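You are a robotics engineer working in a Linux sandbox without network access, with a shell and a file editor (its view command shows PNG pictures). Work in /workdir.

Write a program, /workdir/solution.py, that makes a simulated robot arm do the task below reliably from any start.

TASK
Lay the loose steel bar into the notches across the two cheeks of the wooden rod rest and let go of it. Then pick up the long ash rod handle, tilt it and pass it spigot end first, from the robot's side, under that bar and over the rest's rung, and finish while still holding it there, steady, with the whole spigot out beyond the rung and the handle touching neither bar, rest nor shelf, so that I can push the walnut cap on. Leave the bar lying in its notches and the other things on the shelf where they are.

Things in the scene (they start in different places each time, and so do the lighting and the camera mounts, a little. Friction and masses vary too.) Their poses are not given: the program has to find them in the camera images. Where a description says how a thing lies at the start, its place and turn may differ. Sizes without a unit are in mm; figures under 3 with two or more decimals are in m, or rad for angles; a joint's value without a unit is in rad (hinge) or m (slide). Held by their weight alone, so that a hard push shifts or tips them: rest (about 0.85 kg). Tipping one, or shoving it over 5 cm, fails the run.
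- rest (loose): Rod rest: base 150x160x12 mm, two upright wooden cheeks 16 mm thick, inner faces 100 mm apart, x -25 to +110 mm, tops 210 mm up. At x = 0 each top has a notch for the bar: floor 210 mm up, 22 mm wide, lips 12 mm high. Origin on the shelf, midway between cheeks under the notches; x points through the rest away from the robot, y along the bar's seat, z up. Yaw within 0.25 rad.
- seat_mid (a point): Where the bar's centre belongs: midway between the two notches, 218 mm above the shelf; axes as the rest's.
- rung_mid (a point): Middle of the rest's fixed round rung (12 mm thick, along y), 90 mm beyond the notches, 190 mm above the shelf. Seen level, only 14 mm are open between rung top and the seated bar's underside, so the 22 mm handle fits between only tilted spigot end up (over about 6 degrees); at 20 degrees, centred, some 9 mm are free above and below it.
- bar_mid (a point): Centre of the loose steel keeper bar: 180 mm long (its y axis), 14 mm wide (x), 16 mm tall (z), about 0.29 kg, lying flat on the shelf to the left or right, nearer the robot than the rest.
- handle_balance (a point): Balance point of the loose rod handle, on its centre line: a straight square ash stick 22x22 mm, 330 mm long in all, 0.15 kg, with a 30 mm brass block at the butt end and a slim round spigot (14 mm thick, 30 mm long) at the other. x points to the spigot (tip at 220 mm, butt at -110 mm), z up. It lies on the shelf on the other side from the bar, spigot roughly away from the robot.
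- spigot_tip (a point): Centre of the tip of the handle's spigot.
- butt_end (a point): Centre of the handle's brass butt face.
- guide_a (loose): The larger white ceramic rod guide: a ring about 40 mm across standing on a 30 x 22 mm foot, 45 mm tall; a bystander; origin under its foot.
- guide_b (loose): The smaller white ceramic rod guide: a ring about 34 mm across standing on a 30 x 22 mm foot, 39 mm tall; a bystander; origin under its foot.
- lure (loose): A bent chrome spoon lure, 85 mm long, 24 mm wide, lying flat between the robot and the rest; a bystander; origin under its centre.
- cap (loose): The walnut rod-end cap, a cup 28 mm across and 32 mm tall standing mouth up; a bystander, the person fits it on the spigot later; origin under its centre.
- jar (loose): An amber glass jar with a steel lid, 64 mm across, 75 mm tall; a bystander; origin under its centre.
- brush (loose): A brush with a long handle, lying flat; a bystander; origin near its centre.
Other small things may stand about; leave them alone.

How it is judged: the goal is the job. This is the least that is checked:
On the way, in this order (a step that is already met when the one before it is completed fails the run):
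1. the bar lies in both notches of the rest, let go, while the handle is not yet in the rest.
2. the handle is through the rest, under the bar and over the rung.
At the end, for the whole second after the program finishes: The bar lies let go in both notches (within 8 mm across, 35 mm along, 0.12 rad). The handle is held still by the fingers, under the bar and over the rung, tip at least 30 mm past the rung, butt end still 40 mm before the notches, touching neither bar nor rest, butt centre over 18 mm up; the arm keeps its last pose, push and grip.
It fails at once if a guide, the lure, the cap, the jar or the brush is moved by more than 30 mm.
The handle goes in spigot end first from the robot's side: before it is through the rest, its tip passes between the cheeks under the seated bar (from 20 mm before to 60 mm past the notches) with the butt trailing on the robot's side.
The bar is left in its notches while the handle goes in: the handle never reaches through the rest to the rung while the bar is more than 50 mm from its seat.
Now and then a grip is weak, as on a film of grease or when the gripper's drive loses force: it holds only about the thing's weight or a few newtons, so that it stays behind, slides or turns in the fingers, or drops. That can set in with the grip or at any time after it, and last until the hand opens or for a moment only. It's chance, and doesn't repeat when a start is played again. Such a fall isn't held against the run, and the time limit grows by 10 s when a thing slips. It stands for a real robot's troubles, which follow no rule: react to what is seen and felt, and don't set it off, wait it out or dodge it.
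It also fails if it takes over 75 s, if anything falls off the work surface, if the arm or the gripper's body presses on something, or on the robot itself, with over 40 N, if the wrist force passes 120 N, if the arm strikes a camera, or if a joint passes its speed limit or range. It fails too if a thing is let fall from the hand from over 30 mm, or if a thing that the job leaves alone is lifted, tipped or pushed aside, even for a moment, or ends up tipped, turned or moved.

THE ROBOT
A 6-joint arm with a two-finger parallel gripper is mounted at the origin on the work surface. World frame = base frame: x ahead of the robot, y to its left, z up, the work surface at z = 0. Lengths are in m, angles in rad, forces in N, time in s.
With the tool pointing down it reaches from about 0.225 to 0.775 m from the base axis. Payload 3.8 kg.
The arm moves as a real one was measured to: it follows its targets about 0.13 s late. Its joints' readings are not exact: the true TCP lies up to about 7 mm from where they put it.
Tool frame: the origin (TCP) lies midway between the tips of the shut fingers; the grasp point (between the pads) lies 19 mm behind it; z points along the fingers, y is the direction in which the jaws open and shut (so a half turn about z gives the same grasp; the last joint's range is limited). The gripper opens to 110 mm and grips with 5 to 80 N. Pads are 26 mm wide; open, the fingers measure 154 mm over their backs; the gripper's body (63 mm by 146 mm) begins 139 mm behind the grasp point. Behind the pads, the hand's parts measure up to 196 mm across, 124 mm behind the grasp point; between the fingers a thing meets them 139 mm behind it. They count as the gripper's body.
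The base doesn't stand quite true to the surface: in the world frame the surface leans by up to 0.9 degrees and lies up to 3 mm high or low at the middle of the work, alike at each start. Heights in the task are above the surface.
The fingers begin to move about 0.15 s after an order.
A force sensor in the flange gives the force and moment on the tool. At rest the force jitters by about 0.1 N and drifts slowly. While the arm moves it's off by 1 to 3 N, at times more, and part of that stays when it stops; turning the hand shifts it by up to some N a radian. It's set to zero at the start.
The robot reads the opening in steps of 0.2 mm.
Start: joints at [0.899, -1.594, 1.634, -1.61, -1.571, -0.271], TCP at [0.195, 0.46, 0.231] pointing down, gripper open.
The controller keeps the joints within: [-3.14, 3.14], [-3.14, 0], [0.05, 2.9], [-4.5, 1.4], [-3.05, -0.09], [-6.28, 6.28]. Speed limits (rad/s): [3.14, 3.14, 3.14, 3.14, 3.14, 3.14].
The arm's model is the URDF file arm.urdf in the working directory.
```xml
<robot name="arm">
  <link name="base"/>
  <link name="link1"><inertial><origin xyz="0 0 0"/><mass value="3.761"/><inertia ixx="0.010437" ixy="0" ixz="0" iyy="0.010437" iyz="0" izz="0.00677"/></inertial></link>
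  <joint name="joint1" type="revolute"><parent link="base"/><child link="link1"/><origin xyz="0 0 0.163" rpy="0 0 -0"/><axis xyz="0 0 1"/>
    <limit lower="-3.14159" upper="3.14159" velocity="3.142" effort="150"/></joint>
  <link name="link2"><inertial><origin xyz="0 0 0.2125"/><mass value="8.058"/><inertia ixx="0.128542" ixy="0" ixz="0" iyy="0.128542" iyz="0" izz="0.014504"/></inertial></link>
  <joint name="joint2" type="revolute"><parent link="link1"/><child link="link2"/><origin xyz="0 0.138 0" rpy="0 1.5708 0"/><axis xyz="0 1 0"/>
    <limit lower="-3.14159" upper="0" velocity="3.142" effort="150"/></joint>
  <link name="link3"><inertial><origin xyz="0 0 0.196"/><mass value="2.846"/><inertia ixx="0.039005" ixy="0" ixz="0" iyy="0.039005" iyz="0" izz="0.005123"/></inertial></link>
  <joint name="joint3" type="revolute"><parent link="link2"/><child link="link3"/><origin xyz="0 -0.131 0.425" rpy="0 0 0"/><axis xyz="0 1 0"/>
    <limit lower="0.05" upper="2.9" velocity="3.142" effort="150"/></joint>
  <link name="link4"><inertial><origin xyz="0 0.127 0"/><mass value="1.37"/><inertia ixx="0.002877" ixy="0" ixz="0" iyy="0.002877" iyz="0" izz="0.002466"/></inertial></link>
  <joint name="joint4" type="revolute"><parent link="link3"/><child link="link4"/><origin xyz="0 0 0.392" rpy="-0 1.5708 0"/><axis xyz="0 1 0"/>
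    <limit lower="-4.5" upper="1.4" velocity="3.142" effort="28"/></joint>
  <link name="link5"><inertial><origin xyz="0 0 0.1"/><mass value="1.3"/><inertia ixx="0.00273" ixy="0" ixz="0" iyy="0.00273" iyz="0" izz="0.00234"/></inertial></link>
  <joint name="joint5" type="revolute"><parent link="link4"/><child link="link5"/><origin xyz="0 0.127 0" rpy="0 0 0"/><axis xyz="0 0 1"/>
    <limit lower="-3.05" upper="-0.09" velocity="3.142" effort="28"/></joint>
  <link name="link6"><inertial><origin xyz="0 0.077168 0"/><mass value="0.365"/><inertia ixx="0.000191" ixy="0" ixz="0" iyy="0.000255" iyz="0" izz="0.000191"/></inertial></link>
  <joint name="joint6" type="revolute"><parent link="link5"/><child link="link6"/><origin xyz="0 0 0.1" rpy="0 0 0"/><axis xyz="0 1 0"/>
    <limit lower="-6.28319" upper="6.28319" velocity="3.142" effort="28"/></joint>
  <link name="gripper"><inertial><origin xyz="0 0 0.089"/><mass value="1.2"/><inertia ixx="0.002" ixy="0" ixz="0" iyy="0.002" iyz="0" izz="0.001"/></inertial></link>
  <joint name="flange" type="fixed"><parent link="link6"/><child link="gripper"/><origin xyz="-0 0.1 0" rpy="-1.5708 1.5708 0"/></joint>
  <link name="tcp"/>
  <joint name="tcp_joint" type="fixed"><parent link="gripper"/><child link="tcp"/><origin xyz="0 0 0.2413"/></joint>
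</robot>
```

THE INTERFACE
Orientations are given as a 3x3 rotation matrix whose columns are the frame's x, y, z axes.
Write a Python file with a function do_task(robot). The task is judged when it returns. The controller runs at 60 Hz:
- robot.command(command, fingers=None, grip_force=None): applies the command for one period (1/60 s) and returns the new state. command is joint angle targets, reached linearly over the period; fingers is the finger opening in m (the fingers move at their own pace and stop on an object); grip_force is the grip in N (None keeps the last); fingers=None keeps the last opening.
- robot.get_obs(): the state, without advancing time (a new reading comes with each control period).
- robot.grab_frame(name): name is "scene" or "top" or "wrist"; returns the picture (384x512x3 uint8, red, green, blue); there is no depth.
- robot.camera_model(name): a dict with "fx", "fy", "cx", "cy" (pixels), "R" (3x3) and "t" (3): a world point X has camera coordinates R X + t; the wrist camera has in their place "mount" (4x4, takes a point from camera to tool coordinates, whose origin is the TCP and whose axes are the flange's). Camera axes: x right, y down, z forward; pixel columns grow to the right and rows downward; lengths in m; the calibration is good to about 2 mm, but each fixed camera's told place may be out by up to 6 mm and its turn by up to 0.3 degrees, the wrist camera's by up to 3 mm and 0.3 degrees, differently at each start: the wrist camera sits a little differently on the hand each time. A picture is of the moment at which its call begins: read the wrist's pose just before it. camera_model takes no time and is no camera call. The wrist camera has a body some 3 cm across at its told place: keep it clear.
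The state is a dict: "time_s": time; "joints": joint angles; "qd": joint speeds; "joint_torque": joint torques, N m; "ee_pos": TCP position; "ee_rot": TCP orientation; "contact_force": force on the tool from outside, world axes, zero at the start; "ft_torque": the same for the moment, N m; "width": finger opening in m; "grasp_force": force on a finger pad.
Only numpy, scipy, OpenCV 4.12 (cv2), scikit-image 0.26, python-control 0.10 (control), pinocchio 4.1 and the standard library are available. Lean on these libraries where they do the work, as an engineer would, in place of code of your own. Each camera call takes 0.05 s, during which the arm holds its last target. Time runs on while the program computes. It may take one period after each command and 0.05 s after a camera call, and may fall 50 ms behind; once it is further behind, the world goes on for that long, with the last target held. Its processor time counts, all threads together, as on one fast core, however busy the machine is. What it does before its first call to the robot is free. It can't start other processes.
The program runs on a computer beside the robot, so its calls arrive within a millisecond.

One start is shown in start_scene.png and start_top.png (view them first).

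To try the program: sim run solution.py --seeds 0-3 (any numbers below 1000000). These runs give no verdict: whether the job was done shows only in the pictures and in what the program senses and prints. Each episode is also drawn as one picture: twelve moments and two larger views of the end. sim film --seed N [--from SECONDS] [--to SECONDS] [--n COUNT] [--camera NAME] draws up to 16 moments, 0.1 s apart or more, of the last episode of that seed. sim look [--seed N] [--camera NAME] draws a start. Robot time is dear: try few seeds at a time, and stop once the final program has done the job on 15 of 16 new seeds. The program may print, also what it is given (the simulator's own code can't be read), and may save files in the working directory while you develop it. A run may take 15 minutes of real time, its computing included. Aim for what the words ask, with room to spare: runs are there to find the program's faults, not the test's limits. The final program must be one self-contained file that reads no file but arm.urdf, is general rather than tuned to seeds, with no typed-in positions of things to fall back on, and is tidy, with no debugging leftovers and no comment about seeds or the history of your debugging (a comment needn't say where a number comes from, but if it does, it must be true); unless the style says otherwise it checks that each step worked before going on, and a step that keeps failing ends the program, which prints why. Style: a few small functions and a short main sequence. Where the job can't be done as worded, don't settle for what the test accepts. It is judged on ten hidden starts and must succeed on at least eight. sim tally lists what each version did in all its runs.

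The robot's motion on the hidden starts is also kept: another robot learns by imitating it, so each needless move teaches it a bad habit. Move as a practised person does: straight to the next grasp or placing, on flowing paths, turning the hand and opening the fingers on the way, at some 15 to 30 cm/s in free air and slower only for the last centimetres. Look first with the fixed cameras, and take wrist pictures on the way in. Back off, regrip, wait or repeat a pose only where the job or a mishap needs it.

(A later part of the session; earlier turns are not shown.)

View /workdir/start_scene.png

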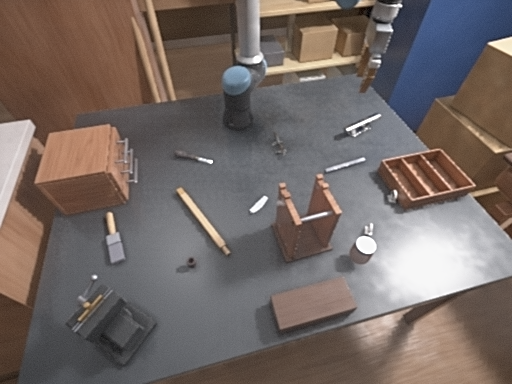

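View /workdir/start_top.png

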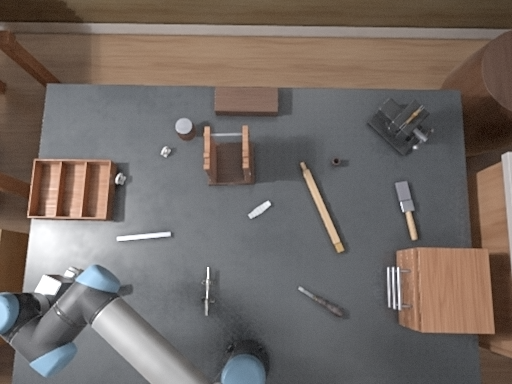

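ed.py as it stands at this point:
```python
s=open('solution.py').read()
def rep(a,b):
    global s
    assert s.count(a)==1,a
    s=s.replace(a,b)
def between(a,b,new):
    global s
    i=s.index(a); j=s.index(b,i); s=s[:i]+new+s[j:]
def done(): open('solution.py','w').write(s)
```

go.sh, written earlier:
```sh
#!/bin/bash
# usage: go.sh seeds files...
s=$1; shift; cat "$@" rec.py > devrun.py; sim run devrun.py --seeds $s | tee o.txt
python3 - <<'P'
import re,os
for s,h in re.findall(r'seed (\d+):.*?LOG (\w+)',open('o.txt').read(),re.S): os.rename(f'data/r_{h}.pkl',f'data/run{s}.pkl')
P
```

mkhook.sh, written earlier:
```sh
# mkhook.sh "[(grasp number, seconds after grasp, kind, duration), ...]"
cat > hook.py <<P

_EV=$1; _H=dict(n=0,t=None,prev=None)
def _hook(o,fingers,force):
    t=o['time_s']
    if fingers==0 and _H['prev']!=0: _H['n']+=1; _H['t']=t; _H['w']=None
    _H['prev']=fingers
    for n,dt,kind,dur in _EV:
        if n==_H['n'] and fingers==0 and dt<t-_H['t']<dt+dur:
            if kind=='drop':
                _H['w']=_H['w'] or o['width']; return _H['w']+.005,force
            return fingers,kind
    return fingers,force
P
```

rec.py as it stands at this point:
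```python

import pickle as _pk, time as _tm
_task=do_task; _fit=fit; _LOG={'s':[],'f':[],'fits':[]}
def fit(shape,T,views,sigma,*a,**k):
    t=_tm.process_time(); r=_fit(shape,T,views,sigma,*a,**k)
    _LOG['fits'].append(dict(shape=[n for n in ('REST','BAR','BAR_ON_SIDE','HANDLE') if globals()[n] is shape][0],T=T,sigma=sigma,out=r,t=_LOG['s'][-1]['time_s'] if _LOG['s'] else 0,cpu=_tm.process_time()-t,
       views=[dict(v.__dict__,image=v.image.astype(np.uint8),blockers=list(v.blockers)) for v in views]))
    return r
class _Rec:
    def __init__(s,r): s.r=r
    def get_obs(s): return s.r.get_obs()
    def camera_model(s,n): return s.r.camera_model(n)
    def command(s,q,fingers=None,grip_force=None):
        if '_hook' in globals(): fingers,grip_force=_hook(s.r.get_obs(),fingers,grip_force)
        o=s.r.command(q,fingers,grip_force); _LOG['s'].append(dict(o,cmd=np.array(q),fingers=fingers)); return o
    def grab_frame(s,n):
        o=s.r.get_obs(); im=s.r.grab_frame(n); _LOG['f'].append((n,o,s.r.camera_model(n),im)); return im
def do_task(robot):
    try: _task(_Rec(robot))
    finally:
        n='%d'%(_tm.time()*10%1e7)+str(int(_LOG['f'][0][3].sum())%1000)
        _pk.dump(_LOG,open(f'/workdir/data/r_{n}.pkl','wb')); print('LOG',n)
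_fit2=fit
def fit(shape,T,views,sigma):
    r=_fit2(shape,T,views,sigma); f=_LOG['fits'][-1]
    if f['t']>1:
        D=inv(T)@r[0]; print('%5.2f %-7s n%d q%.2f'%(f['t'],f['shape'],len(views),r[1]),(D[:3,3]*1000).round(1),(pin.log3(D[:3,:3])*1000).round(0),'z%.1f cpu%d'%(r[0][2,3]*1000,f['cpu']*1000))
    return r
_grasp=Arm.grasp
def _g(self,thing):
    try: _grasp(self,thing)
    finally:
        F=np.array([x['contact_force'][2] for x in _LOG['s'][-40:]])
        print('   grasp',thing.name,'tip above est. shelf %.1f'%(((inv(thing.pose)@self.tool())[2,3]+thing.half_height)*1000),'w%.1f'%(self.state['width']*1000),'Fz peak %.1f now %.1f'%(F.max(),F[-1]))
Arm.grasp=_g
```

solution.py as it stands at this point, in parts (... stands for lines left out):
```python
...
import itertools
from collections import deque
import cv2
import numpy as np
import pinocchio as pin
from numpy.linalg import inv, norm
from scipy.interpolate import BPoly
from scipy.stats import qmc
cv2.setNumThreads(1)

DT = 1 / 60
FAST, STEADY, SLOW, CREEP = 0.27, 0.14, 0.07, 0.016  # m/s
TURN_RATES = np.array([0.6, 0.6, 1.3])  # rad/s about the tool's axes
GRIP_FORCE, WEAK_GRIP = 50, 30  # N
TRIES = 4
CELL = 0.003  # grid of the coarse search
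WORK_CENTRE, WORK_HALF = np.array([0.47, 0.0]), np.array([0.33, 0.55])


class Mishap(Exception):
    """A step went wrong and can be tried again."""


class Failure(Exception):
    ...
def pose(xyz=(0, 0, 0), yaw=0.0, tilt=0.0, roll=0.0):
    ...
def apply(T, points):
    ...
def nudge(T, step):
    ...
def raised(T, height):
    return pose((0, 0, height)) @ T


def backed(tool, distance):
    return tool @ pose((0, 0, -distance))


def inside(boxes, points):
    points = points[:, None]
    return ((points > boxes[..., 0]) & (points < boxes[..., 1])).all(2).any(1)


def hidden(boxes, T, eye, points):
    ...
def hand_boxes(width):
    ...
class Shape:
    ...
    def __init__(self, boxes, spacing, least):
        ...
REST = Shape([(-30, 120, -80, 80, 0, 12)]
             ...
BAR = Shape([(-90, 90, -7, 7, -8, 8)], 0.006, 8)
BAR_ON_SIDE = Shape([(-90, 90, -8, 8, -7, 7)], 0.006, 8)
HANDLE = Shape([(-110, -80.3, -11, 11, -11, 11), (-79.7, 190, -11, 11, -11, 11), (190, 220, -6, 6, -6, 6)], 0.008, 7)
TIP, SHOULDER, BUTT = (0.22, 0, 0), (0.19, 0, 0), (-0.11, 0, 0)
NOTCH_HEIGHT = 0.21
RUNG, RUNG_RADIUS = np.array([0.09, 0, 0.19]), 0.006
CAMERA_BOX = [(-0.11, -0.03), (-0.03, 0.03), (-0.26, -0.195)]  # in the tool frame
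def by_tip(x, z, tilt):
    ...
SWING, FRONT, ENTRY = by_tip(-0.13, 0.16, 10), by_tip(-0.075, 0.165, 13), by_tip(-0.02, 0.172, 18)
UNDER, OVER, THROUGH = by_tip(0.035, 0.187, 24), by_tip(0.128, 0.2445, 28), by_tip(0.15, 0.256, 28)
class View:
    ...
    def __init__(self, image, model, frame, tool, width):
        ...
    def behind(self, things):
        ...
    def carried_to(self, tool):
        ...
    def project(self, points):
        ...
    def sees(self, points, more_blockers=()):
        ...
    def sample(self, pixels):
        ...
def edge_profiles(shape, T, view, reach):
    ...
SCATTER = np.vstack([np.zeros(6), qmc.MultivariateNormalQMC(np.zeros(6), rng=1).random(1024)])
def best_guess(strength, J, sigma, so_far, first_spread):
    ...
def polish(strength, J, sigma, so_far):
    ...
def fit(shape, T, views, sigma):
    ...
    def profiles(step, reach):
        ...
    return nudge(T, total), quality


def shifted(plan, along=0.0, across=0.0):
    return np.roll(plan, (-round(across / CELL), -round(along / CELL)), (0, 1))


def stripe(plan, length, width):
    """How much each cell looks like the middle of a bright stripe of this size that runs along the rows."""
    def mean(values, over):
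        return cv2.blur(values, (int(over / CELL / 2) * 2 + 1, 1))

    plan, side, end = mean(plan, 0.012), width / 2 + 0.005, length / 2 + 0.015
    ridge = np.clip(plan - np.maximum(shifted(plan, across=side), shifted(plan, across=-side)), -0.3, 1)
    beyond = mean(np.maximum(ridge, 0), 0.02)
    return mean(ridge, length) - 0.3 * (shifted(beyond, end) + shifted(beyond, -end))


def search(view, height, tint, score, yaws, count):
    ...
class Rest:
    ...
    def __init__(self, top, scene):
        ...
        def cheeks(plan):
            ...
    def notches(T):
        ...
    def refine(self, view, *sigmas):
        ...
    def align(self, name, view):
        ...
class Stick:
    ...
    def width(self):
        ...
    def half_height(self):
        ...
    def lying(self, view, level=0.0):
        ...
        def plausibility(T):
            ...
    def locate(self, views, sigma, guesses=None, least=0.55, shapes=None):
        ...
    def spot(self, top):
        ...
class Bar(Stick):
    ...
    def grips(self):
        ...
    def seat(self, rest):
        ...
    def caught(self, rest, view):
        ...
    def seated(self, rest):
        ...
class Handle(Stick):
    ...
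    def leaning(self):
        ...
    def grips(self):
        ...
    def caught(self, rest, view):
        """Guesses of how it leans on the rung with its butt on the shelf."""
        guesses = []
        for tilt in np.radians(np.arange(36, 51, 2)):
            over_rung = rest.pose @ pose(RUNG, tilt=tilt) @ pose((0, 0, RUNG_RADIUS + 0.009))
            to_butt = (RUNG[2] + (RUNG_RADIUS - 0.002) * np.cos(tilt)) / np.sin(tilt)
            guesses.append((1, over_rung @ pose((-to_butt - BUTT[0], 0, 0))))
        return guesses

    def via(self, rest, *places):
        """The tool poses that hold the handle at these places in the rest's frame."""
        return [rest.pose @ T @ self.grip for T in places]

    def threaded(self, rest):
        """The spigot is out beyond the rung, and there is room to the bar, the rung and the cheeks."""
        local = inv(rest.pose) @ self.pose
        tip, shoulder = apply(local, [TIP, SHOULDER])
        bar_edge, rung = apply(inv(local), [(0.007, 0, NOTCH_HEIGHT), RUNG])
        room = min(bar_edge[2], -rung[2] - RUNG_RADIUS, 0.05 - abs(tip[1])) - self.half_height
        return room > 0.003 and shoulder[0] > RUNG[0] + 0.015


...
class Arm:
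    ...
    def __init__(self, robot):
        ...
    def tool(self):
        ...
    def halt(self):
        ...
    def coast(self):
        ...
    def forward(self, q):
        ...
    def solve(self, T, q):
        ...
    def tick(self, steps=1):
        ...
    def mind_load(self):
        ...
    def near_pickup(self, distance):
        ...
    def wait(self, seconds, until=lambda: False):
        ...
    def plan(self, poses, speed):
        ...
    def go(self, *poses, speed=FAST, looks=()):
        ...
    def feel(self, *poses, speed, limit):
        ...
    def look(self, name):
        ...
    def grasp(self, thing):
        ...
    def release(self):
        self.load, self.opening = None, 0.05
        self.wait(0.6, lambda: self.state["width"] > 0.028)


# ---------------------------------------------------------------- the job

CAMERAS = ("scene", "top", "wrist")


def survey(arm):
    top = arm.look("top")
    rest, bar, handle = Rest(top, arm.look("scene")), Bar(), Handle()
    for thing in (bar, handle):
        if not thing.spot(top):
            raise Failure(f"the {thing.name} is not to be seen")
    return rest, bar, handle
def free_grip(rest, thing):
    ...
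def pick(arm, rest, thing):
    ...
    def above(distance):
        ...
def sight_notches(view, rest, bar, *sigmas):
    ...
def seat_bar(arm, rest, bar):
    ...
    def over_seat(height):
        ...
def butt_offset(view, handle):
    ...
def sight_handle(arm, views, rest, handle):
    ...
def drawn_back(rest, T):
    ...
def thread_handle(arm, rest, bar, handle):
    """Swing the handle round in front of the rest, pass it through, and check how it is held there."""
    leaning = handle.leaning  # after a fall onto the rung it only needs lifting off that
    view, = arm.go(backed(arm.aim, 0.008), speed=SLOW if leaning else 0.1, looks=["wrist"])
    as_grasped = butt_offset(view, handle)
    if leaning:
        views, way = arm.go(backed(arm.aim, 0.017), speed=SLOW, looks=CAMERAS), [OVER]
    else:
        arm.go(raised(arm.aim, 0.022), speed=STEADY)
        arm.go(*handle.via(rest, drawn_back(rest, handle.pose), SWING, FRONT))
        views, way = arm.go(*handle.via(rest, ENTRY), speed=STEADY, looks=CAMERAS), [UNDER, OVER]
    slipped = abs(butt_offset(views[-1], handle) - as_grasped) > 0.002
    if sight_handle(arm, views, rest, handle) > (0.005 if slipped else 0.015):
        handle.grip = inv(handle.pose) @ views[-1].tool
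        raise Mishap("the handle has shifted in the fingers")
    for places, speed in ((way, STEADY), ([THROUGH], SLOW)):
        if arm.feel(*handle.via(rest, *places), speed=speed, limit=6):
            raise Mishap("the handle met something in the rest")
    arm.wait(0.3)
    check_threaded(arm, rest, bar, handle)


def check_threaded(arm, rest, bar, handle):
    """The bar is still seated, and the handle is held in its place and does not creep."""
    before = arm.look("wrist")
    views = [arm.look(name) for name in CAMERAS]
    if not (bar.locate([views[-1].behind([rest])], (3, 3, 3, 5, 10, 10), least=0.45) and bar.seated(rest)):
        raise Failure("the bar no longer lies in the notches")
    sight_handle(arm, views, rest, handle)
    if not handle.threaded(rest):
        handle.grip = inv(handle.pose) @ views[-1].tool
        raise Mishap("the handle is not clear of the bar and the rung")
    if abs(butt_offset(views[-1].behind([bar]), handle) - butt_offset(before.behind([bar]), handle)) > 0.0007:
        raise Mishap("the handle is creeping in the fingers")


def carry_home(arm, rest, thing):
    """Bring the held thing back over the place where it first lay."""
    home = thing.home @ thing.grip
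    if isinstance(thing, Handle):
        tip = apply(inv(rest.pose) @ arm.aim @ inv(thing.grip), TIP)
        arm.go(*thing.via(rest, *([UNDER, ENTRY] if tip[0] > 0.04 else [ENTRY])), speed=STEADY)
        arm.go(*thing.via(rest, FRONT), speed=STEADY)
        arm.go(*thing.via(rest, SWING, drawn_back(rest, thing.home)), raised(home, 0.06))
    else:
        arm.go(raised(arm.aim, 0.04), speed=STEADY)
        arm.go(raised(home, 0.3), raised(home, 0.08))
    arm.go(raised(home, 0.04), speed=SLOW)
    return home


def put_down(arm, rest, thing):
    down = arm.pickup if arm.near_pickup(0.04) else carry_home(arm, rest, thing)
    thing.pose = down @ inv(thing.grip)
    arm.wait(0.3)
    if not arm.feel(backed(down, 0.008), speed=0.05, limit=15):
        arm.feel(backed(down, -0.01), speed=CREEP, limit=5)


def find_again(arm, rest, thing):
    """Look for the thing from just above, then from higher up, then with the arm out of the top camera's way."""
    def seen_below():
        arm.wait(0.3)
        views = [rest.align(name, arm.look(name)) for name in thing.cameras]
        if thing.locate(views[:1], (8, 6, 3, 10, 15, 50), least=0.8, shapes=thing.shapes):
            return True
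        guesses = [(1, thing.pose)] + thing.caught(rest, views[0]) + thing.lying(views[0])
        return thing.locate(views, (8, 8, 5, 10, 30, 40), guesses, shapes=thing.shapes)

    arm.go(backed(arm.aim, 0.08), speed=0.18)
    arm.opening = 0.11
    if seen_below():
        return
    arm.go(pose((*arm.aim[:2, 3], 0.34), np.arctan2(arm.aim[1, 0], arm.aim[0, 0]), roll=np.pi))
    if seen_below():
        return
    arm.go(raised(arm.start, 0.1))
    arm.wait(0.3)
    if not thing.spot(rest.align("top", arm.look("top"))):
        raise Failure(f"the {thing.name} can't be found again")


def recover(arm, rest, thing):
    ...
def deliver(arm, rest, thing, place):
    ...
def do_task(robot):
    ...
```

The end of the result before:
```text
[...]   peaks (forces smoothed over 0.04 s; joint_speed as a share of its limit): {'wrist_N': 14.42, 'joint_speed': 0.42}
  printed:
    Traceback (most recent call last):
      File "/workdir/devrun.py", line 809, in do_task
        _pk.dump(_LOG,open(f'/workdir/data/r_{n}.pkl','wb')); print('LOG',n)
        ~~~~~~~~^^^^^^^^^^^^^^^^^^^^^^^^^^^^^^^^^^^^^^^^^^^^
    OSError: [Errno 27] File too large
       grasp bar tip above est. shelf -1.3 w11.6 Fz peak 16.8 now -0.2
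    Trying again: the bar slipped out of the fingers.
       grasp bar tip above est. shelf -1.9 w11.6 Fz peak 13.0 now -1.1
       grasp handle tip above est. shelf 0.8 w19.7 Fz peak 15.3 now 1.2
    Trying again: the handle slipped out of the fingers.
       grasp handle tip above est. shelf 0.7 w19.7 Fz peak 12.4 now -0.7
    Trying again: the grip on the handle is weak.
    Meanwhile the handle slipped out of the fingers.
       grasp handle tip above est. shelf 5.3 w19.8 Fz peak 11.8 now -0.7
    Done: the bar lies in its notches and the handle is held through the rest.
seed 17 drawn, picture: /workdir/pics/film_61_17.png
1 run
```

```bash
cd /workdir; rm data/r_*; sed -i 's/image=v.image.astype(np.uint8)/image=v.__dict__.setdefault("u8",v.image.astype(np.uint8))/' rec.py; grep -A80 "handle slipped" o.txt | head -0; sim film --seed 16 --from 21.5 --to 27 --n 12 --camera wrist
```

View /workdir/pics/film_60_16.png

View /workdir/pics/film_61_17.png

```text
picture: /workdir/pics/part_1_16.png
```

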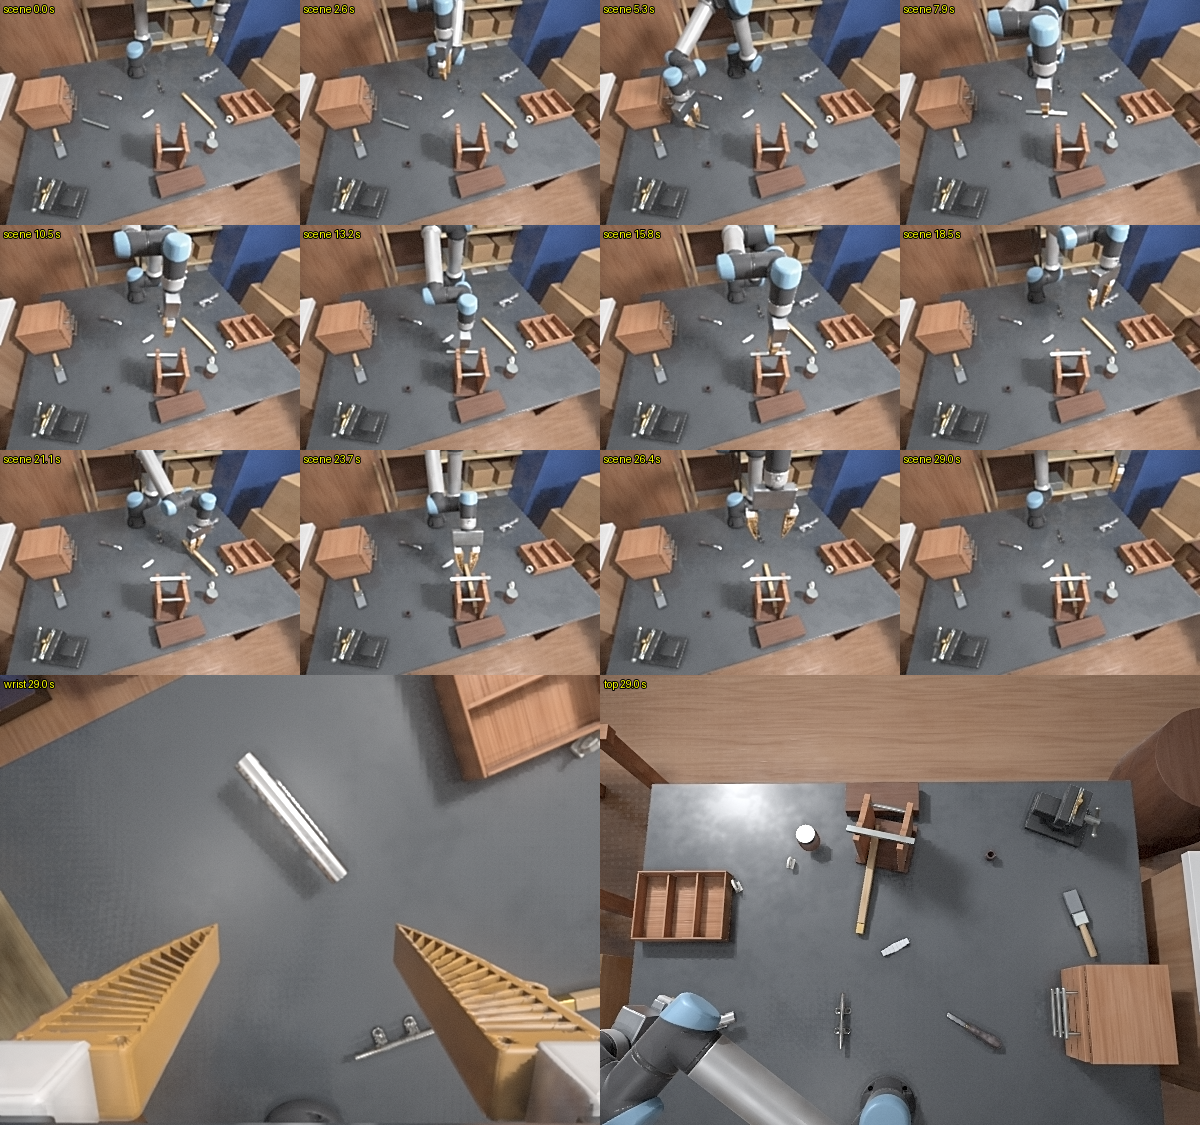

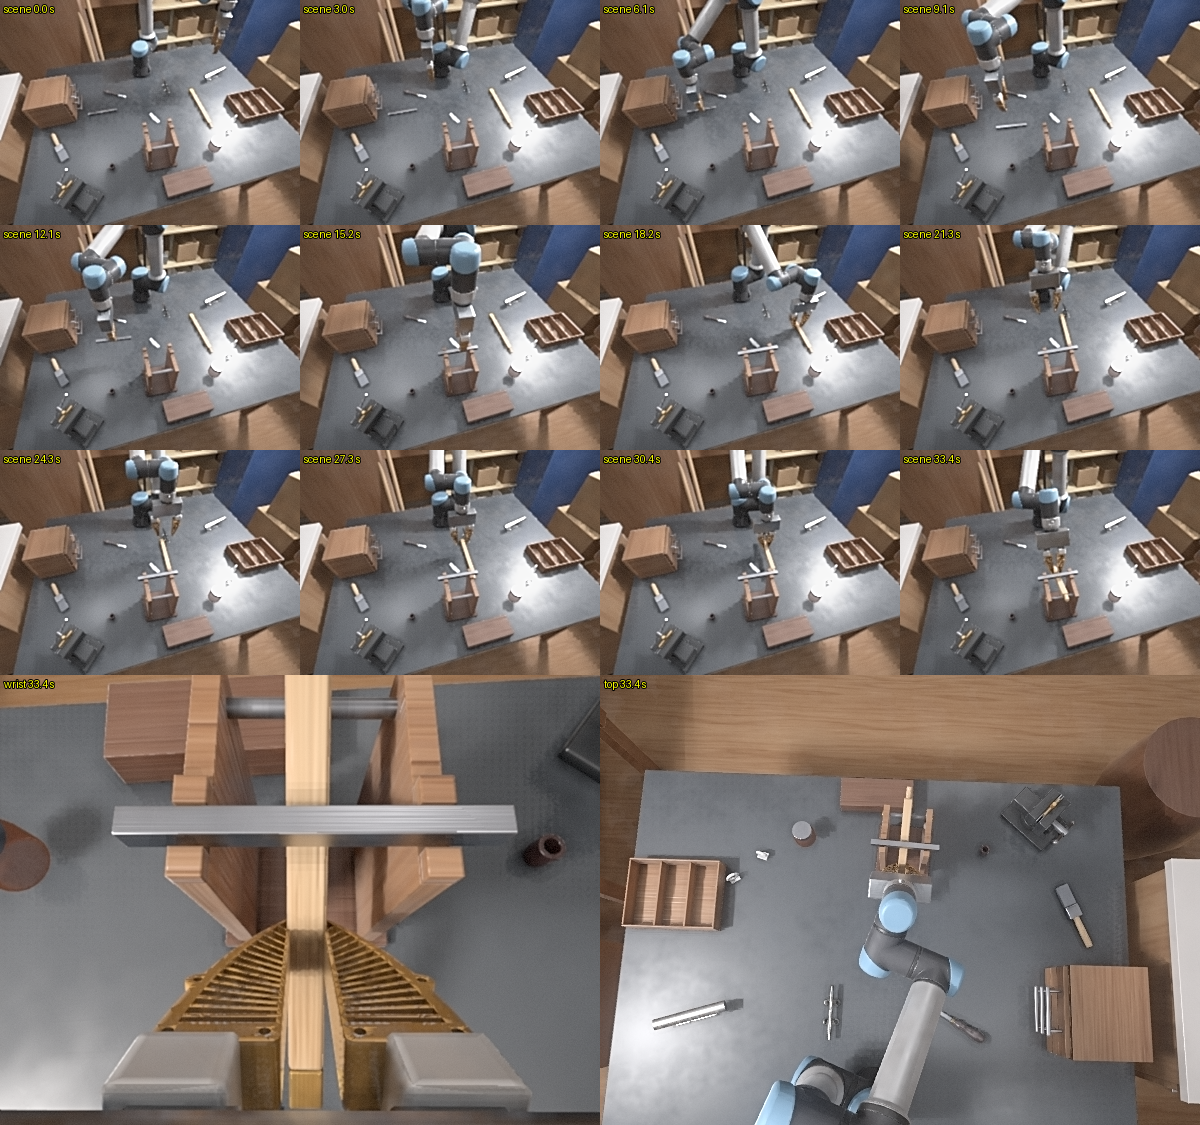

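```bash
cd /workdir; python3 - <<'E'
from ed import *
rep("def stripe(plan, length, width):","def stripe(plan, length, width, ends=(-1, 1)):")
rep("- 0.3 * (shifted(beyond, end) + shifted(beyond, -end))","- 0.3 * sum(shifted(beyond, sign * end) for sign in ends)")
rep('''        """Guesses of how it leans on the rung with its butt on the shelf."""
        guesses = []
''','''        """Guesses of how it has fallen into the rest: its front hidden on the base, or leaning on the rung."""
        rear = search(view, 0.025, self.tint, lambda plan: stripe(plan, 0.18, self.width, ends=[-1]),
                      heading(rest.pose) + np.arange(-0.36, 0.37, 0.04), 2)
        guesses = [(value, T @ pose((0.02, 0, -self.half_height), tilt=0.04)) for value, T in rear if value > 0.6]
''')
rep('''def inside(''','''def heading(T):
    return np.arctan2(T[1, 0], T[0, 0])


def inside(''')
rep("np.arctan2(arm.aim[1, 0], arm.aim[0, 0])","heading(arm.aim)")
done()
E
sh mkhook.sh "[(2,2.6,'drop',.3)]"; ./go.sh 16 solution.py hook.py | tail -32
```

```text
       grasp handle tip above est. shelf 1.6 w19.7 Fz peak 11.9 now -0.1
    13.62 HANDLE  n1 q0.88 [-1.4  0.7 -0. ] [-0. -0. -1.] z8.0 cpu18
    15.18 HANDLE  n1 q0.66 [-1.3  0.9 -0. ] [-0. -0. -1.] z112.3 cpu19
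    15.18 HANDLE  n2 q0.78 [ 2.1  0.1 -0.2] [  0. -12.  -2.] z113.0 cpu63
    Trying again: the handle slipped out of the fingers.
    17.56 HANDLE  n1 q0.28 [ 9.8 -2.7 -0.3] [ 1.  2. 25.] z115.2 cpu27
    17.56 HANDLE  n2 q0.27 [ 3.6 -1.3 -2.8] [ 0. 38. -1.] z111.2 cpu63
    17.56 HANDLE  n2 q0.76 [2.3 0.5 1.9] [  8. -48.  -3.] z16.0 cpu64
    17.56 HANDLE  n2 q0.55 [ 0.5  2.4 -1.8] [  2.  -7. -42.] z12.2 cpu68
    17.56 HANDLE  n2 q0.37 [ 3.9  4.  -6.1] [  2.  16. -25.] z72.5 cpu63
    17.56 HANDLE  n2 q0.41 [ 3.2  3.6 -7.7] [ -1. -23. -30.] z74.1 cpu56
    17.56 HANDLE  n2 q0.37 [-1.6  3.1 -3.3] [ -1. -17. -27.] z77.4 cpu59
    17.56 HANDLE  n2 q0.35 [-9.3  2.8  3.9] [ -1.  14. -28.] z80.3 cpu51
    17.56 HANDLE  n2 q0.36 [-4.6  2.8  7.3] [ -1.   9. -23.] z88.4 cpu55
    17.56 HANDLE  n2 q0.36 [-11.3   2.7  -3.5] [  0. -22. -27.] z78.5 cpu55
    17.56 HANDLE  n2 q0.40 [-15.5   2.2  -7.4] [  3. -35. -36.] z75.0 cpu64
    17.56 HANDLE  n2 q0.48 [-5.2 15.2 -7.1] [   5.    9. -135.] z85.2 cpu53
    17.56 HANDLE  n2 q0.74 [-0.5 -0.6  0.8] [  8. -42.  18.] z11.8 cpu59
    18.62 HANDLE  n1 q0.90 [-0.6 -0.3  0.8] [  0. -10.   2.] z16.7 cpu29
    19.18 HANDLE  n1 q0.87 [-1.2  0.1 -0.3] [-0. -4.  0.] z16.3 cpu21
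       grasp handle tip above est. shelf -3.6 w19.7 Fz peak 11.6 now 0.6
    20.93 HANDLE  n1 q0.88 [ 0.1  1.  -0. ] [ 0. -0. -2.] z16.3 cpu16
    22.38 HANDLE  n1 q0.63 [-1.8  0.9 -0. ] [-0.  0.  0.] z112.1 cpu18
    22.38 HANDLE  n2 q0.83 [ 4.4  0.5 -1.3] [ 1. 13.  1.] z112.4 cpu71
    24.57 BAR     n1 q0.78 [-1.8 -0.8  0.4] [ 2.  2. -4.] z220.8 cpu27
    24.57 HANDLE  n2 q0.66 [ 2.9 -0.1 -0.5] [ 0. 33.  0.] z155.5 cpu55
    24.57 HANDLE  n1 q0.69 [0.2 0.8 0. ] [-0. -0. -0.] z154.7 cpu19
    24.57 HANDLE  n1 q0.69 [0.2 0.9 0. ] [-0. -0. -1.] z153.7 cpu20
    Done: the bar lies in its notches and the handle is held through the rest.
    LOG 2186910763
seed 16 drawn, picture: /workdir/pics/film_62_16.png
1 run
```

```bash
cd /workdir; python3 - <<'E'
from ed import *
rep("def threaded(self, rest):","def threaded(self, rest, least_room):")
rep("return room > 0.003 and","return room > least_room and")
rep("    check_threaded(arm, rest, bar, handle)\n","    check_threaded(arm, rest, bar, handle, as_grasped)\n")
between("def check_threaded","def carry_home",'''def check_threaded(arm, rest, bar, handle, as_grasped):
    """The bar is still seated, and the handle is held in its place and does not creep."""
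    first = arm.look("wrist")
    views = [arm.look(name) for name in CAMERAS]
    if not (bar.locate([views[-1].behind([rest])], (3, 3, 3, 5, 10, 10), least=0.45) and bar.seated(rest)):
        raise Failure("the bar no longer lies in the notches")
    before, now = (butt_offset(view.behind([bar]), handle) for view in (first, views[-1]))
    sight_handle(arm, views, rest, handle)
    if not handle.threaded(rest, 0.008 if abs(now - as_grasped) > SLIP else 0.003):
        handle.grip = inv(handle.pose) @ views[-1].tool
        raise Mishap("the handle is not clear of the bar and the rung")
    if abs(now - before) > 0.0007:
        raise Mishap("the handle is creeping in the fingers")


''')
rep("- as_grasped) > 0.002\n","- as_grasped) > SLIP\n")
rep('CAMERAS = ("scene", "top", "wrist")\n\n\n','')
rep("TRIES = 4\n",'''SLIP = 0.0025  # a shift of the handle's butt in the wrist picture that counts as a slip
TRIES = 4
CAMERAS = ("scene", "top", "wrist")
''')
rep("def put_down(arm, rest, thing):\n",'''def put_down(arm, rest, thing):
    """Set the held thing down, so that it can be grasped anew."""
''')
rep("CELL = 0.003  # grid of the coarse search\n","CELL = 0.003  # grid of the coarse search, and the part of the shelf that it covers\n")
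done()
E
awk 'length>120{print FILENAME": "FNR}' solution.py; wc -l solution.py; sed -n '1,/^def pick/p' solution.py
```

```text
782 solution.py
"""Lay the steel bar in the rod rest, then thread the ash handle under it and over the rung.

The top camera finds the things roughly; box models fitted to the edges in pictures taken on the
way give the exact poses. Poses are 4x4 matrices, lengths are in m unless a comment says mm.
"""
import itertools
from collections import deque

import cv2
import numpy as np
import pinocchio as pin
from numpy.linalg import inv, norm
from scipy.interpolate import BPoly
from scipy.stats import qmc

cv2.setNumThreads(1)

DT = 1 / 60
FAST, STEADY, SLOW, CREEP = 0.27, 0.14, 0.07, 0.016  # m/s
TURN_RATES = np.array([0.6, 0.6, 1.3])  # rad/s about the tool's axes
GRIP_FORCE, WEAK_GRIP = 50, 30  # N
SLIP = 0.0025  # a shift of the handle's butt in the wrist picture that counts as a slip
TRIES = 4
CAMERAS = ("scene", "top", "wrist")
CELL = 0.003  # grid of the coarse search, and the part of the shelf that it covers
WORK_CENTRE, WORK_HALF = np.array([0.47, 0.0]), np.array([0.33, 0.55])


class Mishap(Exception):
    """A step went wrong and can be tried again."""


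class Failure(Exception):
    """The job can't be finished."""


# ---------------------------------------------------------------- geometry

def pose(xyz=(0, 0, 0), yaw=0.0, tilt=0.0, roll=0.0):
    """A positive tilt raises the x axis."""
    return pin.SE3(pin.rpy.rpyToMatrix(roll, -tilt, yaw), np.array(xyz, float)).homogeneous


def apply(T, points):
    return np.asarray(points) @ T[:3, :3].T + T[:3, 3]


def nudge(T, step):
    """T moved by a shift and a rotation vector in its own axes."""
    return T @ pin.SE3(pin.exp3(step[3:]), step[:3]).homogeneous


def raised(T, height):
    return pose((0, 0, height)) @ T


def backed(tool, distance):
    return tool @ pose((0, 0, -distance))


def heading(T):
    return np.arctan2(T[1, 0], T[0, 0])


def inside(boxes, points):
    points = points[:, None]
    return ((points > boxes[..., 0]) & (points < boxes[..., 1])).all(2).any(1)


def hidden(boxes, T, eye, points):
    """Which points, seen from eye, lie behind the boxes placed at T."""
    eye, points = apply(inv(T), eye), apply(inv(T), points)
    rays = (points - eye)[:, None] + 1e-12
    a, b = (boxes[..., 0] + 2e-4 - eye) / rays, (boxes[..., 1] - 2e-4 - eye) / rays
    enter, leave = np.minimum(a, b).max(2), np.maximum(a, b).min(2)
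    return ((enter < leave) & (enter < 1) & (leave > 0)).any(1)


def hand_boxes(width):
    """The tapered fingers, their carriages and the gripper's body, in the tool frame."""
    parts = [(0.016, 0.012 + 0.009 * k, -0.03 * (k + 1), 0.002 - 0.03 * k) for k in range(4)]
    parts.append((0.02, 0.05, -0.17, -0.115))
    jaws = [[(-half, half), sorted((side * (width / 2 - 0.002), side * (width / 2 + thick))), (z0, z1)]
            for side in (-1, 1) for half, thick, z0, z1 in parts]
    return np.array(jaws + [[(-0.032, 0.032), (-0.075, 0.075), (-0.35, -0.171)]])


class Shape:
    """Boxes (x0, x1, y0, y1, z0, z1 in mm) with points along their outer edges."""

    def __init__(self, boxes, spacing, least):
        self.boxes = np.reshape(boxes, (-1, 3, 2)) / 1000
        edge_points = []
        for box, axis in itertools.product(self.boxes, range(3)):
            along, u, v = np.roll(np.eye(3), -axis, axis=0)
            around = 2e-4 * np.array([u + v, u - v, v - u, -u - v])
            count = max(int(np.ptp(box[axis]) / spacing), least)
            for s, a, b in itertools.product(np.linspace(*box[axis], count + 2)[1:-1], u @ box, v @ box):
                point = s * along + a * u + b * v
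                if inside(self.boxes, point + around).sum() == 1:
                    edge_points.append((point, along))
        self.points, self.tangents = np.swapaxes(edge_points, 0, 1)


REST = Shape([(-30, 120, -80, 80, 0, 12)]
             + [(x0, x1, y, y + 16, z0, z1) for y in (-66, 50)
                for x0, x1, z0, z1 in ((-25, 110, 12, 210), (-25, -11, 210, 222), (11, 25, 210, 222))], 0.010, 3)
# The bar's length is its x axis here.
BAR = Shape([(-90, 90, -7, 7, -8, 8)], 0.006, 8)
BAR_ON_SIDE = Shape([(-90, 90, -8, 8, -7, 7)], 0.006, 8)
HANDLE = Shape([(-110, -80.3, -11, 11, -11, 11), (-79.7, 190, -11, 11, -11, 11), (190, 220, -6, 6, -6, 6)], 0.008, 7)
TIP, SHOULDER, BUTT = (0.22, 0, 0), (0.19, 0, 0), (-0.11, 0, 0)
NOTCH_HEIGHT = 0.21
RUNG, RUNG_RADIUS = np.array([0.09, 0, 0.19]), 0.006
CAMERA_BOX = [(-0.11, -0.03), (-0.03, 0.03), (-0.26, -0.195)]  # in the tool frame


def by_tip(x, z, tilt):
    """The handle's pose in the rest's frame, given its tip and its tilt in degrees."""
    return pose((x, 0, z), tilt=np.radians(tilt)) @ inv(pose(TIP))


# The handle's way into the rest: swing round to the entry, then tilt up while passing through.
SWING, FRONT, ENTRY = by_tip(-0.13, 0.16, 10), by_tip(-0.075, 0.165, 13), by_tip(-0.02, 0.172, 18)
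UNDER, OVER, THROUGH = by_tip(0.035, 0.187, 24), by_tip(0.128, 0.2445, 28), by_tip(0.15, 0.256, 28)


# ---------------------------------------------------------------- vision

class View:
    """A picture, with the camera's pose and the boxes that may stand in the line of sight."""

    def __init__(self, image, model, frame, tool, width):
        self.image = image.astype(np.float32)
        self.focal, self.centre = np.array([model["fx"], model["fy"]]), np.array([model["cx"], model["cy"]])
        self.frame, self.tool = frame, tool
        self.blockers = [(hand_boxes(width), tool)]

    def behind(self, things):
        self.blockers += [(thing.shape.boxes, thing.pose) for thing in things]
        return self

    def carried_to(self, tool):
        """Move the view along with the hand, so that pictures of a held thing can be combined."""
        move = tool @ inv(self.tool)
        self.frame, self.tool = move @ self.frame, tool
        self.blockers = [(boxes, move @ T) for boxes, T in self.blockers]
        return self

    def project(self, points):
        p = apply(inv(self.frame), points)
        return p[..., :2] / np.maximum(p[..., 2:], 1e-3) * self.focal + self.centre

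    def sees(self, points, more_blockers=()):
        pixels = self.project(points)
        seen = ((pixels > 4) & (pixels < np.subtract(self.image.shape[1::-1], 7))).all(1)
        for boxes, T in (*more_blockers, *self.blockers):
            seen[seen] = ~hidden(boxes, T, self.frame[:3, 3], points[seen])
        return seen

    def sample(self, pixels):
        return cv2.remap(self.image, pixels.astype(np.float32), None, cv2.INTER_LINEAR,
                         borderMode=cv2.BORDER_REPLICATE)


def edge_profiles(shape, T, view, reach):
    """Per visible edge point: the edge strength in half-pixel steps across it, and its shift per nudge of T."""
    seen = view.sees(apply(T, shape.points), [(shape.boxes, T)])
    if not seen.any():
        return np.zeros((0, 4 * reach + 1)), np.zeros((0, 6))
    points = shape.points[seen]
    pixels = view.project(apply(T, points))
    along = view.project(apply(T, points + 1e-3 * shape.tangents[seen])) - pixels
    along /= norm(along, axis=1, keepdims=True) + 1e-12
    across = along[:, ::-1] * (1, -1)
    moved = view.project(np.array([apply(nudge(T, step), points) for step in 1e-4 * np.eye(6)]))
    line = pixels[:, None] + np.arange(-reach - 0.5, reach + 1, 0.5)[:, None] * across[:, None]
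    colours = sum(view.sample(line + k * along[:, None]) for k in (-1.5, 0, 1.5)) / 3
    change = colours[:, 2:] - colours[:, :-2]
    return np.sqrt(np.einsum("ijk,ijk->ij", change, change)), ((moved - pixels) * across).sum(2).T / 1e-4


SCATTER = np.vstack([np.zeros(6), qmc.MultivariateNormalQMC(np.zeros(6), rng=1).random(1024)])


def best_guess(strength, J, sigma, so_far, first_spread):
    """The nudge that puts most points on edges: a beam search with ever narrower clouds of trials."""
    count, size = strength.shape
    strength = (strength / (strength + 25)).astype(np.float32)
    strength -= 0.8 * cv2.GaussianBlur(strength, (0, 1), 12)  # so that wood grain doesn't pass for an edge
    beam = np.zeros((1, 6))
    stages = ((first_spread, 768, min(first_spread, 5), 10), (1.5, 48, 2.5, 5), (0.6, 96, 1.2, 1))
    for pixels, trials, blur, keep in stages:
        spread = np.linalg.cholesky(inv(J.T @ J / (count * pixels ** 2) + np.diag(sigma ** -2)))
        steps = (beam[:, None] + SCATTER[:trials] @ spread.T).reshape(-1, 6)
        at = np.clip((np.float32(2 * steps) @ np.float32(J.T) + size / 2).astype(int), 0, size - 1)
        score = cv2.GaussianBlur(strength, (0, 1), blur).take(at + size * np.arange(count)).mean(1)
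        score -= 0.002 * (((so_far + steps) / sigma) ** 2).sum(1)
        beam = steps[np.argsort(-score)[:keep]]
    return beam[0]


def polish(strength, J, sigma, so_far):
    """One robust least-squares step onto the nearest edges, and the share of points that lie on one."""
    offsets = (np.arange(strength.shape[1]) - strength.shape[1] // 2) / 2
    peak = (strength * np.exp(-offsets ** 2 / 8))[:, 1:-1].argmax(1) + 1
    a, b, c = (strength[np.arange(len(J)), peak + k] for k in (-1, 0, 1))
    miss = offsets[peak] + np.clip((c - a) / np.maximum(4 * (2 * b - a - c), 1e-6), -0.75, 0.75)
    step = np.zeros(6)
    for _ in range(4):
        weight = b ** 2 / (b ** 2 + 15 ** 2) / (1 + ((miss - J @ step) / 0.5) ** 2)
        step = np.linalg.solve(J.T * weight @ J + np.diag(sigma ** -2), J.T @ (weight * miss) - so_far / sigma ** 2)
    return step, np.sum((abs(miss - J @ step) < 0.8) & (b > 10)) / max(len(J), 50)


def fit(shape, T, views, sigma):
    """Lay the shape's edges on those in the views. Returns its pose and a quality from 0 to 1.

    sigma is how far T may be off: along its x, y, z in mm, and about them in mrad.
    """
    def profiles(step, reach):
        return [np.vstack(part) for part in zip(*(edge_profiles(shape, nudge(T, step), v, reach) for v in views))]

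    sigma, total = np.array(sigma) / 1000, np.zeros(6)
    for reach, spread in ((30, 30), (16, 2.5)):
        strength, J = profiles(total, reach)
        if not len(J):
            return T, 0.0
        total = total + best_guess(strength, J, sigma, total, spread)
    for _ in range(3):
        step, quality = polish(*profiles(total, 2), sigma, total)
        total = total + step
    return nudge(T, total), quality


def shifted(plan, along=0.0, across=0.0):
    return np.roll(plan, (-round(across / CELL), -round(along / CELL)), (0, 1))


def stripe(plan, length, width, ends=(-1, 1)):
    """How much each cell looks like the middle of a bright stripe of this size that runs along the rows."""
    def mean(values, over):
        return cv2.blur(values, (int(over / CELL / 2) * 2 + 1, 1))

    plan, side, end = mean(plan, 0.012), width / 2 + 0.005, length / 2 + 0.015
    ridge = np.clip(plan - np.maximum(shifted(plan, across=side), shifted(plan, across=-side)), -0.3, 1)
    beyond = mean(np.maximum(ridge, 0), 0.02)
    return mean(ridge, length) - 0.3 * sum(shifted(beyond, sign * end) for sign in ends)


def search(view, height, tint, score, yaws, count):
    """The best (score, pose) places in a plan of the picture at this height, weighted by colour."""
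    mid = int(0.62 / CELL)
    size = (2 * mid + 1,) * 2
    ground = WORK_CENTRE + CELL * (np.indices(size).T - mid)
    plan = view.sample(view.project(np.dstack([ground, np.full(size, height)]))) @ np.float32(tint)
    found = []
    for yaw in yaws:
        turn = cv2.getRotationMatrix2D((mid, mid), np.degrees(yaw), 1)
        scores = score(cv2.warpAffine(plan, turn, size))
        for _ in range(count + 2):
            _, value, _, cell = cv2.minMaxLoc(scores)
            cv2.circle(scores, cell, 15, 0, -1)
            offset = CELL * turn[:, :2].T @ np.subtract(cell, mid)
            if (abs(offset) < WORK_HALF).all():
                found.append((value, pose((*(WORK_CENTRE + offset), height), yaw)))
    distinct = []
    for value, T in sorted(found, key=lambda f: -f[0]):
        if len(distinct) < count and all(norm((T - U)[:3, 3]) > 0.06 for _, U in distinct):
            distinct.append((value, T))
    return distinct


# ---------------------------------------------------------------- the things

class Rest:
    shape = REST

    def __init__(self, top, scene):
        """Find the two cheek tops from above, and note where each fixed camera sees the notches."""
        def cheeks(plan):
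            tops = stripe(plan, 0.135, 0.016)
            return (shifted(tops, 0.0425, 0.058) + shifted(tops, 0.0425, -0.058)) / 2

        found = search(top, NOTCH_HEIGHT, (0.05, 0, -0.025), cheeks, np.arange(-0.32, 0.33, 0.04), 2)
        fits = [fit(REST, raised(T, -NOTCH_HEIGHT), [top], (6, 6, 1, 8, 8, 70)) for _, T in found]
        self.pose, quality = max(fits, key=lambda f: f[1], default=(None, 0))
        if quality < 0.45:
            raise Failure("the rest is not to be seen")
        from_scene, _ = fit(REST, self.pose, [scene], (8, 8, 5, 6, 6, 15))
        self.parts = [self]  # and the bar, once it is seated
        self.notches_seen = {"top": self.notches(self.pose), "scene": self.notches(from_scene)}

    @staticmethod
    def notches(T):
        return apply(T, (0, 0, NOTCH_HEIGHT))

    def refine(self, view, *sigmas):
        """Fit the rest anew, searching more widely while the fit is doubtful."""
        least, start = 0.45, self.pose
        for sigma in sigmas:
            seen, quality = fit(REST, start, [view], sigma)
            if quality > least:
                least, self.pose = quality, seen
            if quality > 0.62:
                break
        return self.pose is not start

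    def align(self, name, view):
        """Shift a fixed camera so that it sees the rest where the wrist camera found it."""
        if name in self.notches_seen:
            view.frame = pose(self.notches(self.pose) - self.notches_seen[name]) @ view.frame
        return view.behind(self.parts)


class Stick:
    """The bar or the handle: where it is, and the tool's pose in its frame when it is held."""
    pose = home = grip = None
    leaning = False

    @property
    def width(self):
        return np.ptp(self.shape.boxes[0, 1])

    @property
    def half_height(self):
        return self.shape.boxes[0, 2, 1]

    def lying(self, view, level=0.0):
        """Guesses of where it lies flat at this level, rated by outline, visibility and evenness of colour."""
        def plausibility(T):
            line = apply(T, np.linspace((-0.07, 0, 0), (0.07, 0, 0), 30))
            colours = view.sample(view.project(line)[None])[0]
            return min(view.sees(line).mean() + 0.2, 1) / (1 + (norm(colours.std(0)) / 80) ** 2)

        start, end = self.shape.boxes[0, 0, 0], self.shape.boxes[-1, 0, 1]
        found = search(view, level + 2 * self.half_height, self.tint,
                       lambda plan: stripe(plan, end - start, self.width), self.yaws, 4)
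        return [(value * plausibility(T), T @ pose((-(start + end) / 2, 0, -self.half_height)))
                for value, T in found if value > 0.6]

    def locate(self, views, sigma, guesses=None, least=0.55, shapes=None):
        """Fit the rated guesses, or else the last known pose, and adopt the best if it is good enough."""
        fits = [(rating * quality, T, shape)
                for rating, guess in ([(1, self.pose)] if guesses is None else guesses)
                for shape in shapes or [self.shape]
                for T, quality in [fit(shape, guess, views, sigma)]]
        merit, T, shape = max(fits, key=lambda f: f[0], default=(0, None, None))
        if merit > least:
            self.pose, self.shape = T, shape
        return merit > least

    def spot(self, top):
        return self.locate([top], (6, 3, 2, 5, 10, 20), self.lying(top), self.least_from_top)


class Bar(Stick):
    name, shape, shapes = "bar", BAR, [BAR, BAR_ON_SIDE]
    tint, yaws, least_from_top = (0.017, 0.017, 0.017), np.arange(-np.pi, 0, 0.05), 0.66
    cameras = ["wrist"]

    def grips(self):
        """The camera goes on the robot's left if there is room."""
        turns = (0, np.pi) if self.pose[1, 0] < 0 else (np.pi, 0)
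        return [pose((0, 0, -self.half_height), turn, roll=np.pi) for turn in turns]

    def seat(self, rest):
        yaw = np.copysign(np.pi / 2, (inv(rest.pose) @ self.pose)[1, 0])
        return rest.pose @ pose((0, 0, NOTCH_HEIGHT + self.half_height), yaw)

    def caught(self, rest, view):
        """Guesses of where it has fallen onto the rest."""
        on_top = [(rating, T) for rating, T in self.lying(view, rest.pose[2, 3] + NOTCH_HEIGHT + 0.004)
                  if norm((inv(rest.pose) @ T)[:2, 3] - (0.04, 0)) < 0.08]
        return [(1, self.seat(rest))] + on_top

    def seated(self, rest):
        error = inv(self.seat(rest)) @ self.pose
        at_cheeks = np.array([(-0.058, 0, 0), (0.058, 0, 0)])
        return (abs(apply(error, at_cheeks) - at_cheeks) < (0.025, 0.009, 0.007)).all()


class Handle(Stick):
    name, shape, shapes = "handle", HANDLE, [HANDLE]
    tint, yaws, least_from_top = (0.033, 0, -0.033), np.arange(-1.2, 1.2, 0.04), 0.42
    cameras = ["wrist", "scene"]  # from above alone, a leaning handle looks much like a lying one

    @property
    def leaning(self):
        return self.pose[2, 0] > 0.5

    def grips(self):
        """At the balance point if there is room, else nearer the butt; the camera on the spigot's side."""
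        return [pose((x, 0, -self.half_height), np.pi, roll=np.pi) for x in (0, -0.03, -0.06)]

    def caught(self, rest, view):
        """Guesses of how it has fallen into the rest: its front hidden on the base, or leaning on the rung."""
        rear = search(view, 0.025, self.tint, lambda plan: stripe(plan, 0.18, self.width, ends=[-1]),
                      heading(rest.pose) + np.arange(-0.36, 0.37, 0.04), 2)
        guesses = [(value, T @ pose((0.02, 0, -self.half_height), tilt=0.04)) for value, T in rear if value > 0.6]
        for tilt in np.radians(np.arange(36, 51, 2)):
            over_rung = rest.pose @ pose(RUNG, tilt=tilt) @ pose((0, 0, RUNG_RADIUS + 0.009))
            to_butt = (RUNG[2] + (RUNG_RADIUS - 0.002) * np.cos(tilt)) / np.sin(tilt)
            guesses.append((1, over_rung @ pose((-to_butt - BUTT[0], 0, 0))))
        return guesses

    def via(self, rest, *places):
        """The tool poses that hold the handle at these places in the rest's frame."""
        return [rest.pose @ T @ self.grip for T in places]

    def threaded(self, rest, least_room):
        """The spigot is out beyond the rung, and there is room to the bar, the rung and the cheeks."""
        local = inv(rest.pose) @ self.pose
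        tip, shoulder = apply(local, [TIP, SHOULDER])
        bar_edge, rung = apply(inv(local), [(0.007, 0, NOTCH_HEIGHT), RUNG])
        room = min(bar_edge[2], -rung[2] - RUNG_RADIUS, 0.05 - abs(tip[1])) - self.half_height
        return room > least_room and shoulder[0] > RUNG[0] + 0.015


# ---------------------------------------------------------------- the arm

class Arm:
    """Follows queued paths through a smoothing window, so that one move flows into the next."""

    def __init__(self, robot):
        self.robot = robot
        self.model = pin.buildModelFromUrdf("arm.urdf")
        self.data, self.tcp = self.model.createData(), self.model.getFrameId("tcp")
        self.window = np.hanning(24)[1:-1]
        self.state = robot.get_obs()
        self.forces = deque([np.zeros(3)], 20)
        self.opening = self.load = self.pickup = None
        self.lifting = False
        self.halt()
        self.start = self.aim

    def tool(self):
        return pin.SE3(np.array(self.state["ee_rot"]), np.array(self.state["ee_pos"])).homogeneous

    def halt(self):
        """Stay where the arm is now."""
        self.queue, self.aim = deque(), self.tool()
        self.recent = deque([np.array(self.state["joints"])] * len(self.window), len(self.window))

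    def coast(self):
        """Drop the rest of the path, so that the arm slows down smoothly."""
        self.queue.clear()
        self.aim = self.forward(self.recent[-1]).homogeneous

    def forward(self, q):
        pin.framesForwardKinematics(self.model, self.data, q)
        return self.data.oMf[self.tcp].copy()

    def solve(self, T, q):
        for _ in range(2):
            miss = pin.log6(self.forward(q).actInv(pin.SE3(T))).vector
            J = pin.computeFrameJacobian(self.model, self.data, q, self.tcp)
            q = q + np.linalg.solve(J.T @ J + 1e-5 * np.eye(6), J.T @ miss)
        if norm(miss) > 0.005 or (q < self.model.lowerPositionLimit).any() or (q > self.model.upperPositionLimit).any():
            raise Failure(f"the arm can't reach {T[:3, 3].round(3)}")
        return q

    def tick(self, steps=1):
        """One control period, in which the path advances by this many steps."""
        for _ in range(steps):
            self.recent.append(self.solve(self.queue.popleft(), self.recent[-1]) if self.queue else self.recent[-1])
        self.state = self.robot.command(np.average(self.recent, 0, self.window), self.opening, GRIP_FORCE)
        self.forces.append(self.state["contact_force"])
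        if self.load:
            self.mind_load()

    def mind_load(self):
        """Stop if the thing is lost, or if the grip gives way while it can still be set down at once."""
        if self.state["width"] < self.load.width / 3:
            trouble, self.load = f"the {self.load.name} slipped out of the fingers", None
        elif self.lifting and self.state["grasp_force"] < WEAK_GRIP:
            trouble = f"the grip on the {self.load.name} is weak"
        else:
            self.lifting = self.lifting and self.near_pickup(0.03)
            return
        self.lifting = False
        self.coast()
        raise Mishap(trouble)

    def near_pickup(self, distance):
        return norm((self.tool() - self.pickup)[:3, 3]) < distance

    def wait(self, seconds, until=lambda: False):
        for _ in range(round(seconds / DT)):
            if until():
                return
            self.tick()

    def plan(self, poses, speed):
        """Queue the Bezier curve that leads to the last pose, drawn towards the others."""
        turn = self.aim[:3, :3]
        knots = [np.r_[T[:3, 3], pin.log3(turn.T @ T[:3, :3])] for T in (self.aim, *poses)]
        curve, u = BPoly(np.array(knots)[:, None], [0, 1]), np.linspace(0, 1, 60)
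        steps = np.diff(curve(u), axis=0)
        durations = np.maximum(norm(steps[:, :3], axis=1) / speed, norm(steps[:, 3:] / TURN_RATES, axis=1))
        t = np.r_[0, np.cumsum(durations + 1e-6)]
        for p in curve(np.interp(np.linspace(0, t[-1], max(round(t[-1] / DT), 1) + 1)[1:], t, u)):
            self.queue.append(pin.SE3(turn @ pin.exp3(p[3:]), p[:3]).homogeneous)
        self.aim = poses[-1]

    def go(self, *poses, speed=FAST, looks=()):
        """Move, taking the named cameras' pictures over the last stretch."""
        self.plan(poses, speed)
        while len(self.queue) > 5 * len(looks):
            self.tick()
        return [self.look(name) for name in looks]

    def feel(self, *poses, speed, limit):
        """Move, but stop and return True on meeting a force of limit."""
        self.plan(poses, speed)
        while self.queue:
            try:
                self.tick()
            except Mishap:
                self.halt()
                raise
            forces = np.array(self.forces)
            if norm(forces[-2:].mean(0) - np.median(forces[:-4], 0)) > limit:
                self.halt()
                return True
        return False

    def look(self, name):
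        """Take a picture; the steps before and after it make up for the time it holds the arm."""
        self.tick(2)
        self.state, model = self.robot.get_obs(), self.robot.camera_model(name)
        if name == "wrist":
            frame = self.tool() @ model["mount"]
        else:
            frame = pin.SE3(np.array(model["R"]), np.array(model["t"])).inverse().homogeneous
        view = View(self.robot.grab_frame(name), model, frame, self.tool(), self.state["width"])
        self.tick(3)
        return view

    def grasp(self, thing):
        self.opening = 0.0
        self.wait(0.6, lambda: self.state["grasp_force"] > 0.8 * GRIP_FORCE)
        self.wait(0.05)
        if not -0.007 < self.state["width"] - thing.width < 0.004:  # the soft fingers give a little
            raise Mishap(f"the fingers did not close on the {thing.name}")
        self.load, self.pickup, self.lifting = thing, self.tool(), True
        thing.grip[2, 3] = (inv(thing.pose) @ self.pickup)[2, 3]

    def release(self):
        self.load, self.opening = None, 0.05
        self.wait(0.6, lambda: self.state["width"] > 0.028)


# ---------------------------------------------------------------- the job

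def survey(arm):
    top = arm.look("top")
    rest, bar, handle = Rest(top, arm.look("scene")), Bar(), Handle()
    for thing in (bar, handle):
        if not thing.spot(top):
            raise Failure(f"the {thing.name} is not to be seen")
    return rest, bar, handle


def free_grip(rest, thing):
    """The first grip that keeps the hand and its camera clear of the rest."""
    hand = np.vstack([hand_boxes(0.05), [CAMERA_BOX]]) + (-0.003, 0.003)
    points = np.vstack([apply(part.pose, part.shape.points[::2]) for part in rest.parts])
    for grip in thing.grips():
        way_in = (inv(backed(thing.pose @ grip, distance)) for distance in np.arange(0, 0.2, 0.02))
        if not any(inside(hand, apply(T, points)).any() for T in way_in):
            return grip
    raise Failure(f"the {thing.name} lies too close to the rest to be grasped")


def pick(arm, rest, thing):
```

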